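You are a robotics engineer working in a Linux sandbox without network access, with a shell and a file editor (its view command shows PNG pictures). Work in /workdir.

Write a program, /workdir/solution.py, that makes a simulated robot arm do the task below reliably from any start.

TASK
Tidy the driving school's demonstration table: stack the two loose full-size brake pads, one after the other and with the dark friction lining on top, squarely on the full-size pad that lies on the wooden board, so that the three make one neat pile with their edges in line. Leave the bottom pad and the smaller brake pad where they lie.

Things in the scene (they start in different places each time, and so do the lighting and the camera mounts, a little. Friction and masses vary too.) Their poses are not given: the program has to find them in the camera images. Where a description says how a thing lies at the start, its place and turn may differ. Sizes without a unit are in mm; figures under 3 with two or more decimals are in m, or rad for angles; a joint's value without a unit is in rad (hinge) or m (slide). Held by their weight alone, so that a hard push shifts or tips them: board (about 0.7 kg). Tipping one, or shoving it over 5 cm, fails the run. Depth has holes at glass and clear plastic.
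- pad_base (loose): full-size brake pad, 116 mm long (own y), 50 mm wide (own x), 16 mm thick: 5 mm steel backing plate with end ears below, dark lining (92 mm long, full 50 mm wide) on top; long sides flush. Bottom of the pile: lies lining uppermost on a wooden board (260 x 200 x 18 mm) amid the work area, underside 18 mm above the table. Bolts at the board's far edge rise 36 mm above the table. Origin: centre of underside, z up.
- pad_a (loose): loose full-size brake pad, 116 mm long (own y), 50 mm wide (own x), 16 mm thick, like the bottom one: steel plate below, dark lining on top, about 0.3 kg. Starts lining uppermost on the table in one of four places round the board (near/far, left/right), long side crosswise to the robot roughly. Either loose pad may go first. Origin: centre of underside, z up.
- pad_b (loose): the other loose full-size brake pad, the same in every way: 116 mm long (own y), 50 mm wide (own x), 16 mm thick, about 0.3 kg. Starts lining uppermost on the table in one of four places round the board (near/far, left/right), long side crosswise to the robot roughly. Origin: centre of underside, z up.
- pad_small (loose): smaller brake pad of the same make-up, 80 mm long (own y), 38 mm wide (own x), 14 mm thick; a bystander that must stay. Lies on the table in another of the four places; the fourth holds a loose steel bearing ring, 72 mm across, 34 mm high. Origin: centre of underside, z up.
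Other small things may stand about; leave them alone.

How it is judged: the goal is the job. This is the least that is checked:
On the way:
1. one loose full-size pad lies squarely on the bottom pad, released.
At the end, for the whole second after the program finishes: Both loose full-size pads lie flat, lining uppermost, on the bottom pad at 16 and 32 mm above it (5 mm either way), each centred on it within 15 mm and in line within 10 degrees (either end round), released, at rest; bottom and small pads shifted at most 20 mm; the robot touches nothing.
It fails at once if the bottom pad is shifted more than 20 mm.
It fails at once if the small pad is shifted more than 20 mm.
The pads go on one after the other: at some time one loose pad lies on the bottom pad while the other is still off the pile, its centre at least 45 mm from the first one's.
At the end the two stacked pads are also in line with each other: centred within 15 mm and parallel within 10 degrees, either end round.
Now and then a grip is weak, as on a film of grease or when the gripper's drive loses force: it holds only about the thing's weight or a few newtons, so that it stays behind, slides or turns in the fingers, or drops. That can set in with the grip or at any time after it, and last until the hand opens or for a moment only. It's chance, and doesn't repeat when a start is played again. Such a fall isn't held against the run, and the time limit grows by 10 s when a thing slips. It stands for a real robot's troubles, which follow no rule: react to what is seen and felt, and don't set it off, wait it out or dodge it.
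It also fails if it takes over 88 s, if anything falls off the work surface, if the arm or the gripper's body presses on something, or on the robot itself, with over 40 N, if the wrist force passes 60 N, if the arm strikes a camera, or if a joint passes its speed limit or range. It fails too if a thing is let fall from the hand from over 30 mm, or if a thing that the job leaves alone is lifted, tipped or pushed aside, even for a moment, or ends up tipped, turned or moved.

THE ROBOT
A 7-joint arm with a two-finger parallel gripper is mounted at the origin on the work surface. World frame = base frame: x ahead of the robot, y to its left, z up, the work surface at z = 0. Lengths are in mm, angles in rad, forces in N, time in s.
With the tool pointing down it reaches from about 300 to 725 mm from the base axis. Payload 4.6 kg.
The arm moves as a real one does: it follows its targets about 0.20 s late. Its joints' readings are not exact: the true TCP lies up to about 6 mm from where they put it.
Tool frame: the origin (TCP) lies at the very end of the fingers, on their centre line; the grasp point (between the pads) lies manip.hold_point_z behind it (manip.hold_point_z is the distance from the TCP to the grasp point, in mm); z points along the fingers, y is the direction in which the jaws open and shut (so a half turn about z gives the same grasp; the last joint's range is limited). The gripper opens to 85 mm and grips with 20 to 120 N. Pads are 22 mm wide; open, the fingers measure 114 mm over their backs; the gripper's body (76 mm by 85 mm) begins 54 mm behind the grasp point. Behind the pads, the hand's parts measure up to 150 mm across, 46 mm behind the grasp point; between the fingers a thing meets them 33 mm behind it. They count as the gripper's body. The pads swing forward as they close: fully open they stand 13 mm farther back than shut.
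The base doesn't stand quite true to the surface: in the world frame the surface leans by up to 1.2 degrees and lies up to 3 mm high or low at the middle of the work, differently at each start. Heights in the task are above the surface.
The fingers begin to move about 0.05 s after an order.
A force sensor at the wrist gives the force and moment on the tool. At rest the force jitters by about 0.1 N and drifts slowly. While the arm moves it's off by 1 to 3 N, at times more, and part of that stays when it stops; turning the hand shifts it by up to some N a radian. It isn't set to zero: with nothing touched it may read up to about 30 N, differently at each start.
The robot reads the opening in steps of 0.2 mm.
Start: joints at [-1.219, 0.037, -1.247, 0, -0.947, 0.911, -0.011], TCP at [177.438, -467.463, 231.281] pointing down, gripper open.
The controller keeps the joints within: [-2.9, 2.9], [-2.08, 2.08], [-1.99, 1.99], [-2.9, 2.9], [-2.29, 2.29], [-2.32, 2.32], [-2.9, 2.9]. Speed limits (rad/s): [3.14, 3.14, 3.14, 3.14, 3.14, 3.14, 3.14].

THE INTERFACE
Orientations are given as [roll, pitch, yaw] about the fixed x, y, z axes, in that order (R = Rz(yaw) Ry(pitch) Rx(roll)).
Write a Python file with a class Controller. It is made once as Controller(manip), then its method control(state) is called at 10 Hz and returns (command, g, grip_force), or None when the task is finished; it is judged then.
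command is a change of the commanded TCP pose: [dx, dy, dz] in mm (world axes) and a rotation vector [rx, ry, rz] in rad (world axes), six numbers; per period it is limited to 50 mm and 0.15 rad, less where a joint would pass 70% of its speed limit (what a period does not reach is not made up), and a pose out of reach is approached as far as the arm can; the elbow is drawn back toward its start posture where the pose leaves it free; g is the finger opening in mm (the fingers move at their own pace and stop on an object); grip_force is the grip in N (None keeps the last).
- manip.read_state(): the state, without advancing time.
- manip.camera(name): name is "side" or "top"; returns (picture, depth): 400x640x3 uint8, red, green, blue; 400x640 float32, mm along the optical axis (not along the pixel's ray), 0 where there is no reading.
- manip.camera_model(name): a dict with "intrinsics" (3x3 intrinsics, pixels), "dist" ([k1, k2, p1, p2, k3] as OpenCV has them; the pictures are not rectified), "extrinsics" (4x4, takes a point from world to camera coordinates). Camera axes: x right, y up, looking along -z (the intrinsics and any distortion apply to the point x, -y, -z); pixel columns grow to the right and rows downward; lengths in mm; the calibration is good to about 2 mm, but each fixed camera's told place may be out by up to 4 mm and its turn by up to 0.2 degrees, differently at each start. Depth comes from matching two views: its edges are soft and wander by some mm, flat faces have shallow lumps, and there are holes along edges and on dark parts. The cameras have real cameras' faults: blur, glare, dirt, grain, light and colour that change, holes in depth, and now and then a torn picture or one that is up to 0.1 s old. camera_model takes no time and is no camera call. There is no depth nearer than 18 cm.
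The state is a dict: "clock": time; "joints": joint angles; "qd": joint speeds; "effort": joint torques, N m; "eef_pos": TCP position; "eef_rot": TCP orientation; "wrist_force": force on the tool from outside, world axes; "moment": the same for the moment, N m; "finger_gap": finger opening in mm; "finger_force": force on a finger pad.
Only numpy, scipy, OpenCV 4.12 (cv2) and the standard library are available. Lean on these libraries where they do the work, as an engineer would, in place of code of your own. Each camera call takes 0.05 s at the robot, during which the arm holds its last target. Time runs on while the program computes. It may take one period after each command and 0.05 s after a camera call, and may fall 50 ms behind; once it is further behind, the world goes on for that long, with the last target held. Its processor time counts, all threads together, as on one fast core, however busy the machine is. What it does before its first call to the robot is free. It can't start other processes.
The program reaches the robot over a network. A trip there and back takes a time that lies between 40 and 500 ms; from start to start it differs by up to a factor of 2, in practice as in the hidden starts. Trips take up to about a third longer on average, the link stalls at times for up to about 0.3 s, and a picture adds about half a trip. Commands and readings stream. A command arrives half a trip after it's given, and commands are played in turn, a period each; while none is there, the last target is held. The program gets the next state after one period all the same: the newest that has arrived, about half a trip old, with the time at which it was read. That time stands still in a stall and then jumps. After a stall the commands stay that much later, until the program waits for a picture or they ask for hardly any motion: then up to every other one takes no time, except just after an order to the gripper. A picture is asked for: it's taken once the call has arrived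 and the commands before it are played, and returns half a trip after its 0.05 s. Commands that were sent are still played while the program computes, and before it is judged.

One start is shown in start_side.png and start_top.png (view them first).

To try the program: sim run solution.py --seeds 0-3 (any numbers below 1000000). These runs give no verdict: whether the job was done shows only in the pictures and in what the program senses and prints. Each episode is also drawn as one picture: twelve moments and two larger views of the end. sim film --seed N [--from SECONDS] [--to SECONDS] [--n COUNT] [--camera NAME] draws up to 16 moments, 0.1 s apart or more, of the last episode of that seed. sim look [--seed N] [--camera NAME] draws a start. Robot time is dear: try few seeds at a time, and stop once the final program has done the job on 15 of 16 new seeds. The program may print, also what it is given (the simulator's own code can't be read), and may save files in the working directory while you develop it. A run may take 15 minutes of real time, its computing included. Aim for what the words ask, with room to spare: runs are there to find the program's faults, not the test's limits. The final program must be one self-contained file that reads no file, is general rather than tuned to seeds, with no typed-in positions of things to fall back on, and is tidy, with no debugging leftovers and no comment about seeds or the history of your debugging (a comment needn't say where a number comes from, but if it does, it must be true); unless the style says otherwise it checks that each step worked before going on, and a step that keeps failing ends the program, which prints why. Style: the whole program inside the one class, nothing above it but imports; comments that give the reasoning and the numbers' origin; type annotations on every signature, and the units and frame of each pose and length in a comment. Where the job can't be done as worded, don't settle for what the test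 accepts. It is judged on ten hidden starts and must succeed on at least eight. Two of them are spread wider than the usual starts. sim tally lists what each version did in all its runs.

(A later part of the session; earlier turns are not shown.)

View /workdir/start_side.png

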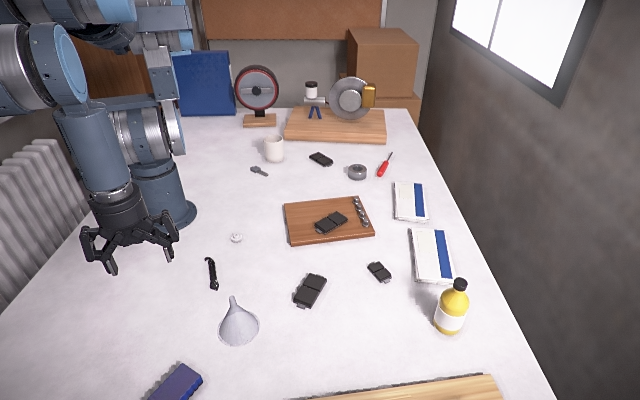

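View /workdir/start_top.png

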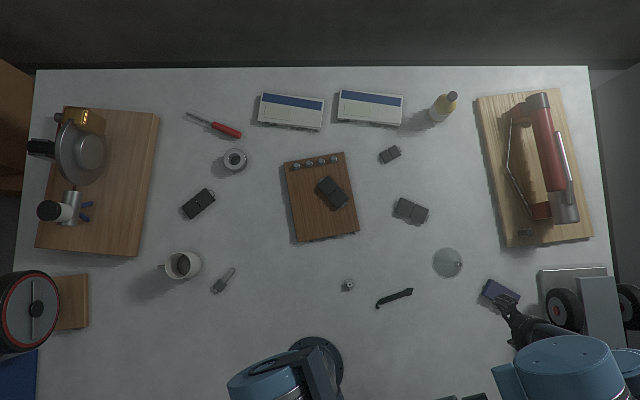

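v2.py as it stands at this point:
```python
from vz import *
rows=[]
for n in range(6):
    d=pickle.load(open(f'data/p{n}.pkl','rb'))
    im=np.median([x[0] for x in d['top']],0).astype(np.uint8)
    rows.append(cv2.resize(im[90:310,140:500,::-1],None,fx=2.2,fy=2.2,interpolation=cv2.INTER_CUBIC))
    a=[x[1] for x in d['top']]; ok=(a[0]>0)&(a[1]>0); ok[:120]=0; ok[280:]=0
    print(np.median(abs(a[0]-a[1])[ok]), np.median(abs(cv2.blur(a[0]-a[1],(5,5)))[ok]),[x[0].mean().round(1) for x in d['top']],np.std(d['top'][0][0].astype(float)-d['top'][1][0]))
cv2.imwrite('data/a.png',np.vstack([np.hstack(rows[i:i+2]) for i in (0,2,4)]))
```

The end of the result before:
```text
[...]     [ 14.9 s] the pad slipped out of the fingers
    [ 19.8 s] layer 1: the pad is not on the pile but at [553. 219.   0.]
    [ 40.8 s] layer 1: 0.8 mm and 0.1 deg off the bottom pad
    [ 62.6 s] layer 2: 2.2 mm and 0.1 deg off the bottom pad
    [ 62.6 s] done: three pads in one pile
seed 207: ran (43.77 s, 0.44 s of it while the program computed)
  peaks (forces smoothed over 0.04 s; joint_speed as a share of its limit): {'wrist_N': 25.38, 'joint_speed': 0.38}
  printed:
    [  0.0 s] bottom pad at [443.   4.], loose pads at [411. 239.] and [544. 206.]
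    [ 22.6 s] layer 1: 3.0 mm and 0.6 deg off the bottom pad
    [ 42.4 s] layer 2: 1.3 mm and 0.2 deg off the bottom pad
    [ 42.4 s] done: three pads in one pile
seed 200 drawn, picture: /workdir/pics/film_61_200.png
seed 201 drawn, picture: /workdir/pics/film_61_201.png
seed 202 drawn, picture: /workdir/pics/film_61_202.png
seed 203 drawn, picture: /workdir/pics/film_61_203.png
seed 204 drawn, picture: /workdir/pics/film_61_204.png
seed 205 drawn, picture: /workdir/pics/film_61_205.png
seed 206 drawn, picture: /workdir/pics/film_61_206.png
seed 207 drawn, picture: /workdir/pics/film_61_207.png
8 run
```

```bash
cd /workdir; sim run solution.py --seeds 208-215 | grep -v 'drawn\|printed'; sim look --seed 200 --camera top; ls pics | tail -30
```

```text
seed 208: ran (47.25 s, 0.37 s of it while the program computed)
  peaks (forces smoothed over 0.04 s; joint_speed as a share of its limit): {'wrist_N': 27.29, 'joint_speed': 0.38}
    [  0.0 s] bottom pad at [478. -13.], loose pads at [560. 172.] and [ 622. -315.]
    [ 24.5 s] layer 1: 2.6 mm and 0.1 deg off the bottom pad
    [ 45.8 s] layer 2: 2.3 mm and 0.2 deg off the bottom pad
    [ 45.8 s] done: three pads in one pile
seed 209: ran (46.71 s, 0.37 s of it while the program computed)
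  peaks (forces smoothed over 0.04 s; joint_speed as a share of its limit): {'wrist_N': 26.88, 'joint_speed': 0.37}
    [  0.0 s] bottom pad at [588.   5.], loose pads at [312. 300.] and [ 536. -208.]
    [ 22.9 s] layer 1: 2.3 mm and 0.0 deg off the bottom pad
    [ 45.4 s] layer 2: 1.9 mm and 0.0 deg off the bottom pad
    [ 45.4 s] done: three pads in one pile
seed 210: ran (61.35 s, 0.44 s of it while the program computed)
  peaks (forces smoothed over 0.04 s; joint_speed as a share of its limit): {'wrist_N': 23.86, 'joint_speed': 0.38}
    [  0.0 s] bottom pad at [419. -73.], loose pads at [ 518. -322.] and [ 639. -323.]
    [ 24.8 s] layer 1: 8.2 mm and 0.1 deg off the bottom pad
    [ 38.8 s] layer 1: 1.3 mm and 0.1 deg off the bottom pad
    [ 60.0 s] layer 2: 0.7 mm and 0.1 deg off the bottom pad
    [ 60.0 s] done: three pads in one pile
seed 211: ran (63.31 s, 0.4 s of it while the program computed)
  peaks (forces smoothed over 0.04 s; joint_speed as a share of its limit): {'wrist_N': 24.64, 'joint_speed': 0.38}
    [  0.0 s] bottom pad at [ 430. -110.], loose pads at [613. 371.] and [538. 196.]
    [ 25.9 s] layer 1: 2.6 mm and 0.2 deg off the bottom pad
    [ 48.8 s] layer 2: 3.8 mm and 0.2 deg off the bottom pad
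    [ 61.9 s] layer 2: 2.2 mm and 0.2 deg off the bottom pad
    [ 61.9 s] done: three pads in one pile
seed 212: ran (41.85 s, 0.34 s of it while the program computed)
  peaks (forces smoothed over 0.04 s; joint_speed as a share of its limit): {'wrist_N': 21.49, 'joint_speed': 0.35}
    [  0.0 s] bottom pad at [484. -70.], loose pads at [480. 337.] and [ 496. -371.]
    [ 20.5 s] layer 1: 1.7 mm and 0.4 deg off the bottom pad
    [ 40.5 s] layer 2: 2.9 mm and 0.2 deg off the bottom pad
    [ 40.5 s] done: three pads in one pile
seed 213: ran (46.49 s, 0.4 s of it while the program computed)
  peaks (forces smoothed over 0.04 s; joint_speed as a share of its limit): {'wrist_N': 25.8, 'joint_speed': 0.35}
    [  0.0 s] bottom pad at [550. -65.], loose pads at [510. 155.] and [584. 317.]
    [ 23.6 s] layer 1: 2.6 mm and 0.3 deg off the bottom pad
    [ 45.1 s] layer 2: 2.1 mm and 0.7 deg off the bottom pad
    [ 45.1 s] done: three pads in one pile
seed 214: ran (43.78 s, 0.37 s of it while the program computed)
  peaks (forces smoothed over 0.04 s; joint_speed as a share of its limit): {'wrist_N': 33.55, 'joint_speed': 0.38}
    [  0.0 s] bottom pad at [475.  13.], loose pads at [ 596. -226.] and [ 368. -261.]
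    [ 23.5 s] layer 1: 1.4 mm and 1.1 deg off the bottom pad
    [ 42.4 s] layer 2: 2.3 mm and 0.0 deg off the bottom pad
    [ 42.4 s] done: three pads in one pile
seed 215: ran (71.21 s, 0.5 s of it while the program computed)
  peaks (forces smoothed over 0.04 s; joint_speed as a share of its limit): {'wrist_N': 23.74, 'joint_speed': 0.38}
    [  0.0 s] bottom pad at [419.  68.], loose pads at [ 437. -267.] and [ 679. -180.]
    [ 23.1 s] layer 1: 3.1 mm and 0.1 deg off the bottom pad
    [ 35.4 s] layer 1: 0.7 mm and 0.1 deg off the bottom pad
    [ 57.3 s] layer 2: 3.0 mm and 0.1 deg off the bottom pad
    [ 69.8 s] layer 2: 1.3 mm and 0.0 deg off the bottom pad
    [ 69.8 s] done: three pads in one pile
8 run
picture: /workdir/pics/look_1.png
film_53_111.png
film_53_112.png
film_53_113.png
film_53_114.png
film_53_115.png
film_53_116.png
film_53_117.png
film_53_118.png
film_53_119.png
film_61_200.png
film_61_201.png
film_61_202.png
film_61_203.png
film_61_204.png
film_61_205.png
film_61_206.png
film_61_207.png
film_69_208.png
film_69_209.png
film_69_210.png
film_69_211.png
film_69_212.png
film_69_213.png
film_69_214.png
film_69_215.png
film_7_0.png
film_9_0.png
film_9_1.png
look_1.png
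part_0_3.png
```

```bash
cd /workdir; python3 - <<'E'
import cv2,glob,numpy as np
fs=sorted(glob.glob('pics/film_6?_2*.png'),key=lambda f:f[-7:]);T=[];D=[]
for f in fs:
    im=cv2.imread(f); e=im[675:,600:]
    t=cv2.resize(e[160:300,190:390],None,fx=2.3,fy=2.3,interpolation=cv2.INTER_CUBIC); cv2.putText(t,f[-7:-4],(5,20),0,.7,(0,0,255),2); T.append(t)
    a=im[:225,:300].astype(int); b=im[450:675,900:1200].astype(int)
    d=cv2.GaussianBlur((b-a).mean(-1),(0,0),.7); d=cv2.resize((128+d*3).clip(0,255).astype(np.uint8)[50:200,60:270],None,fx=2.2,fy=2.2); cv2.putText(d,f[-7:-4],(400,20),0,.7,0,2); D.append(d)
g=lambda L:np.vstack([np.hstack(L[i:i+4]) for i in range(0,16,4)])
cv2.imwrite('data/a.png',g(T));cv2.imwrite('data/b.png',g(D))
E
sim tally | tail -8
```

View /workdir/data/a.png

View /workdir/data/b.png

```text
version 4, dev.py: 6 runs, on seeds 2-7; peak wrist force 0 N, highest fall 0 mm, largest shift of a thing to be left alone 0 mm
version 5, dev.py: 6 runs, on seeds 2-7; peak wrist force 31 N, highest fall 0 mm, largest shift of a thing to be left alone 0 mm
version 6, dev.py: 4 runs, on seeds 2-5; peak wrist force 35 N, highest fall 22 mm, largest shift of a thing to be left alone 1 mm
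version 7, dev.py: 1 runs, on seeds 3; peak wrist force 23 N, highest fall 11 mm, largest shift of a thing to be left alone 2 mm
version 8, dev.py: 4 runs, on seeds 0,2-3,6; peak wrist force 28 N, highest fall 12 mm, largest shift of a thing to be left alone 0 mm
version 9, dev.py: 3 runs, on seeds 4-6; peak wrist force 26 N, highest fall 21 mm, largest shift of a thing to be left alone 0 mm
version 10, dev.py: 20 runs, on seeds 100-119; peak wrist force 0 N, highest fall 0 mm, largest shift of a thing to be left alone 0 mm
version 11, solution.py as it stands: 16 runs, on seeds 200-215; peak wrist force 36 N, highest fall 0 mm, largest shift of a thing to be left alone 0 mm
```

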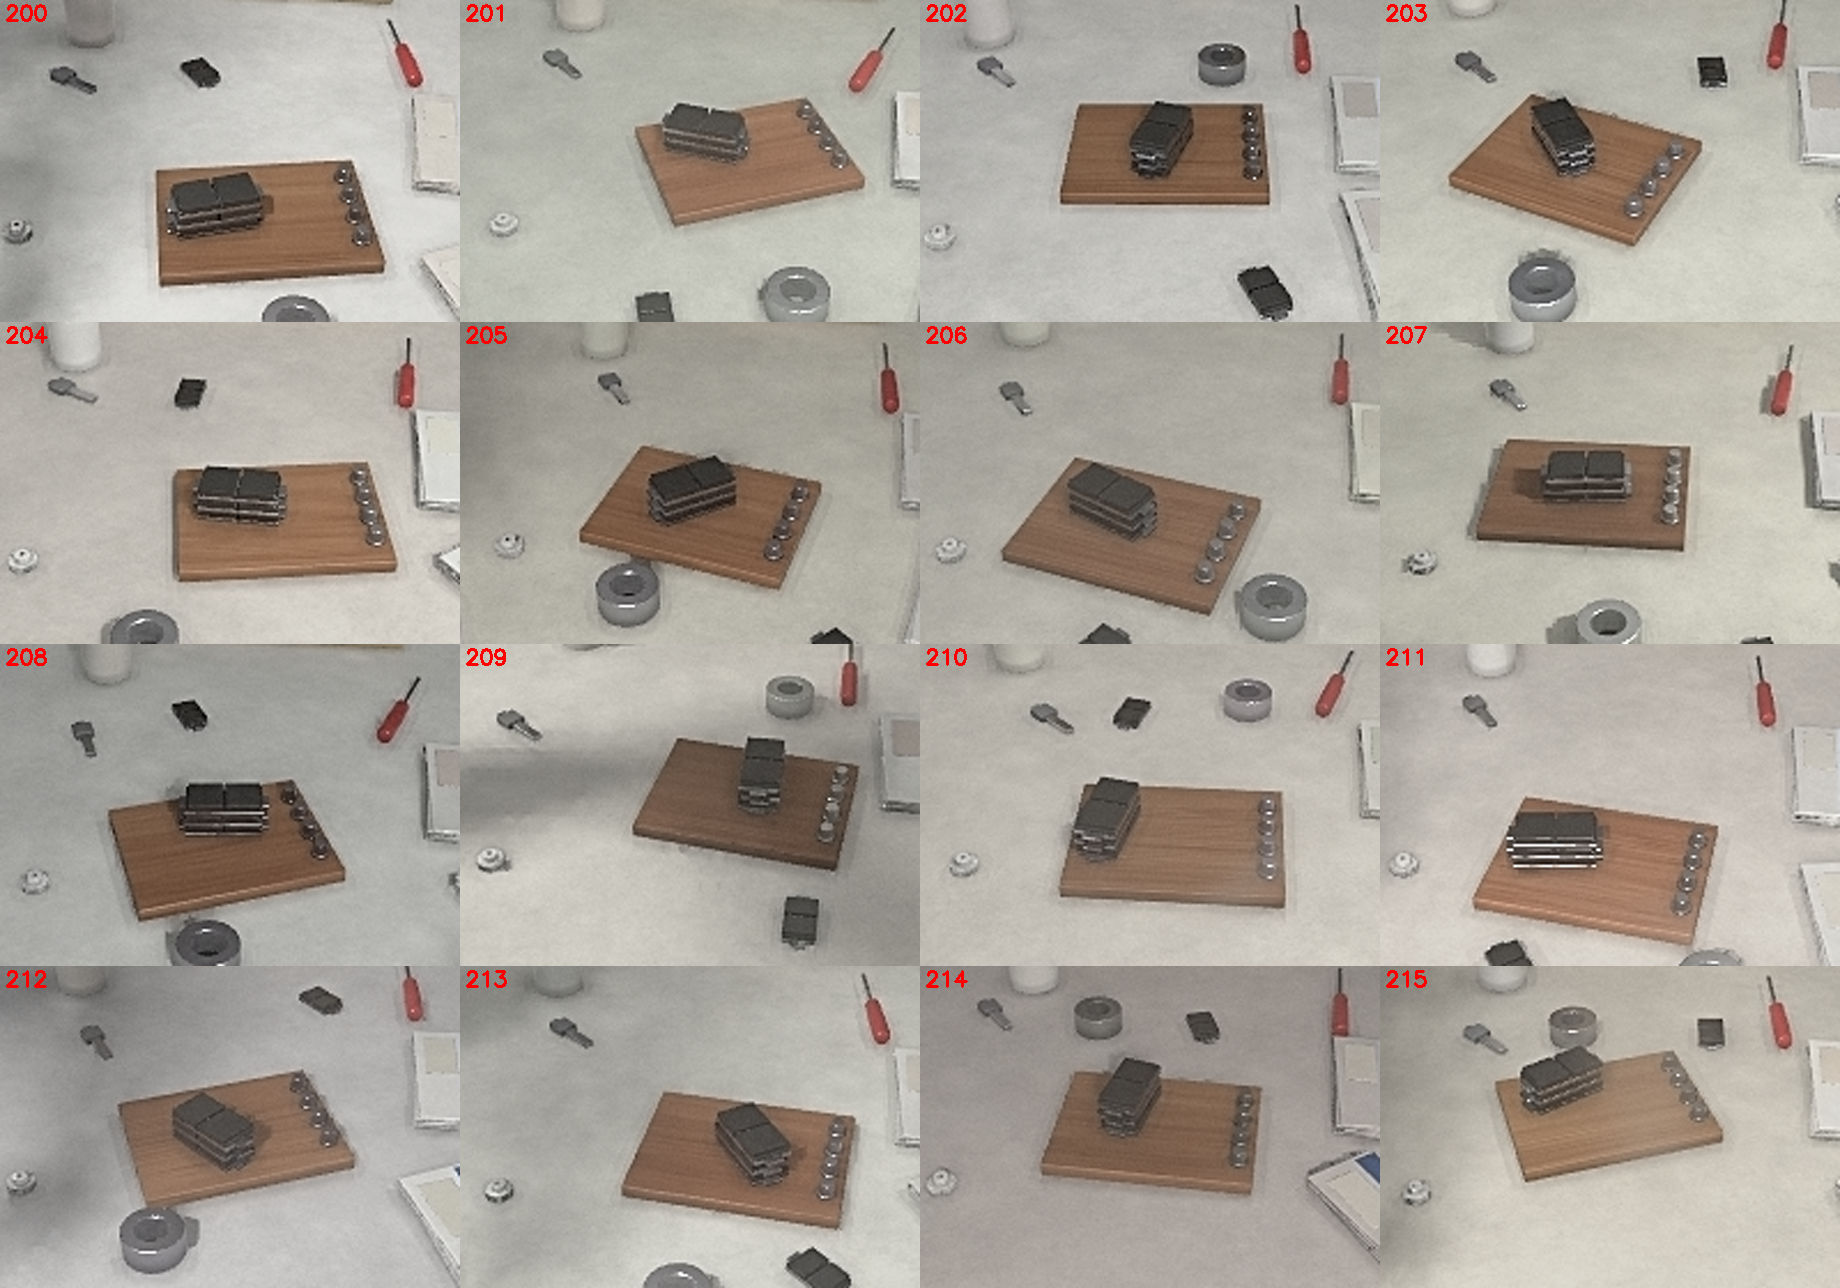

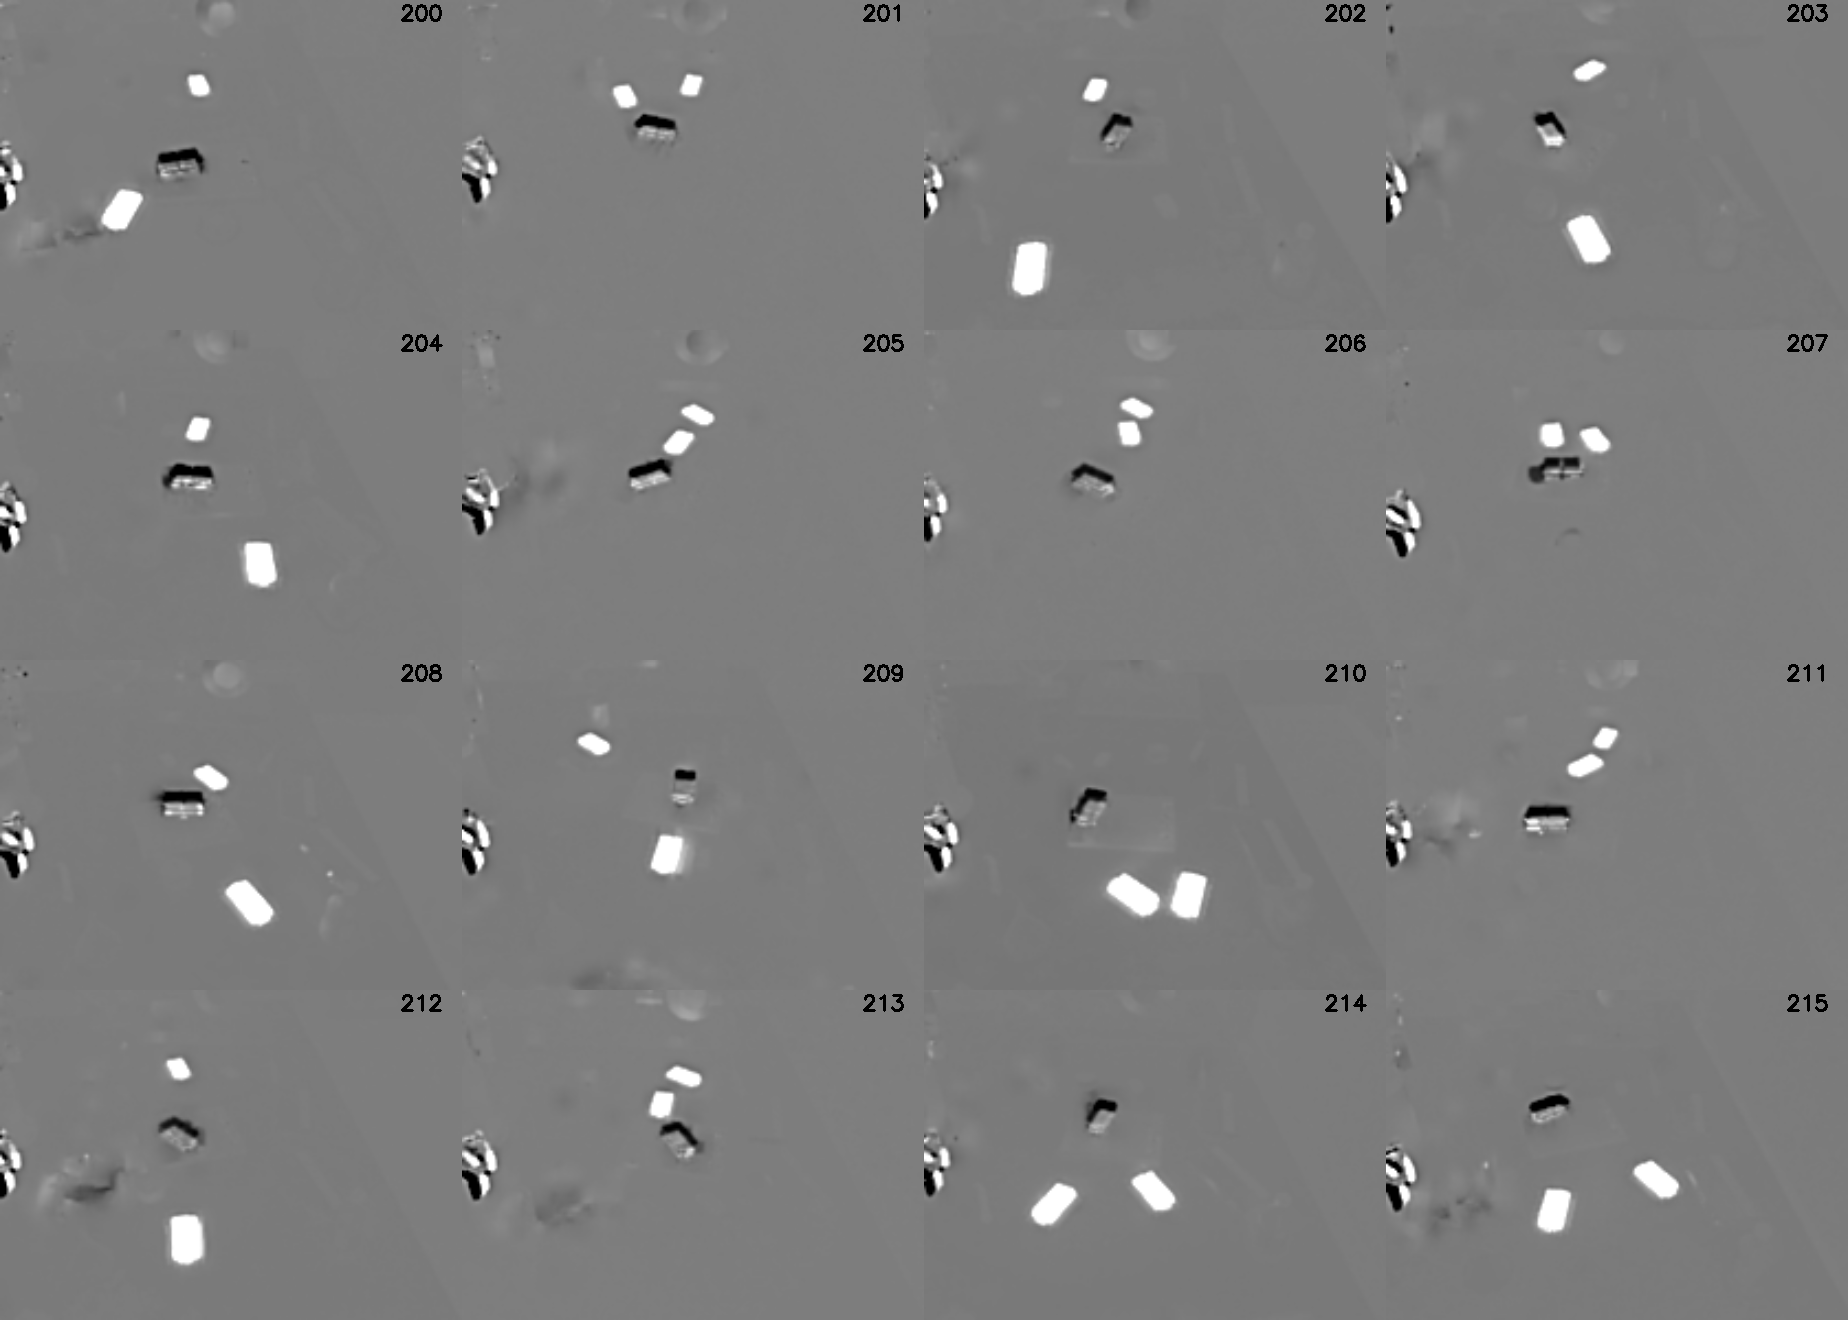

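```bash
cd /workdir; mkdir -p dev && mv data old old2 *.txt $(ls *.py | grep -v '^solution.py$') dev/; rm -rf __pycache__; ls; sim tally
```

```text
dev
pics
solution.py
start_side.png
start_top.png
version 1, probe.py: 6 runs, on seeds 0-5; peak wrist force 0 N, highest fall 0 mm, largest shift of a thing to be left alone 0 mm
version 2, probe2.py: 1 runs, on seeds 0; peak wrist force 34 N, highest fall 0 mm, largest shift of a thing to be left alone 8 mm
version 3, dev.py: 2 runs, on seeds 0-1; peak wrist force 21 N, highest fall 0 mm, largest shift of a thing to be left alone 0 mm
version 4, dev.py: 6 runs, on seeds 2-7; peak wrist force 0 N, highest fall 0 mm, largest shift of a thing to be left alone 0 mm
version 5, dev.py: 6 runs, on seeds 2-7; peak wrist force 31 N, highest fall 0 mm, largest shift of a thing to be left alone 0 mm
version 6, dev.py: 4 runs, on seeds 2-5; peak wrist force 35 N, highest fall 22 mm, largest shift of a thing to be left alone 1 mm
version 7, dev.py: 1 runs, on seeds 3; peak wrist force 23 N, highest fall 11 mm, largest shift of a thing to be left alone 2 mm
version 8, dev.py: 4 runs, on seeds 0,2-3,6; peak wrist force 28 N, highest fall 12 mm, largest shift of a thing to be left alone 0 mm
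version 9, dev.py: 3 runs, on seeds 4-6; peak wrist force 26 N, highest fall 21 mm, largest shift of a thing to be left alone 0 mm
version 10, dev.py: 20 runs, on seeds 100-119; peak wrist force 0 N, highest fall 0 mm, largest shift of a thing to be left alone 0 mm
version 11, solution.py as it stands: 16 runs, on seeds 200-215; peak wrist force 36 N, highest fall 0 mm, largest shift of a thing to be left alone 0 mm
```

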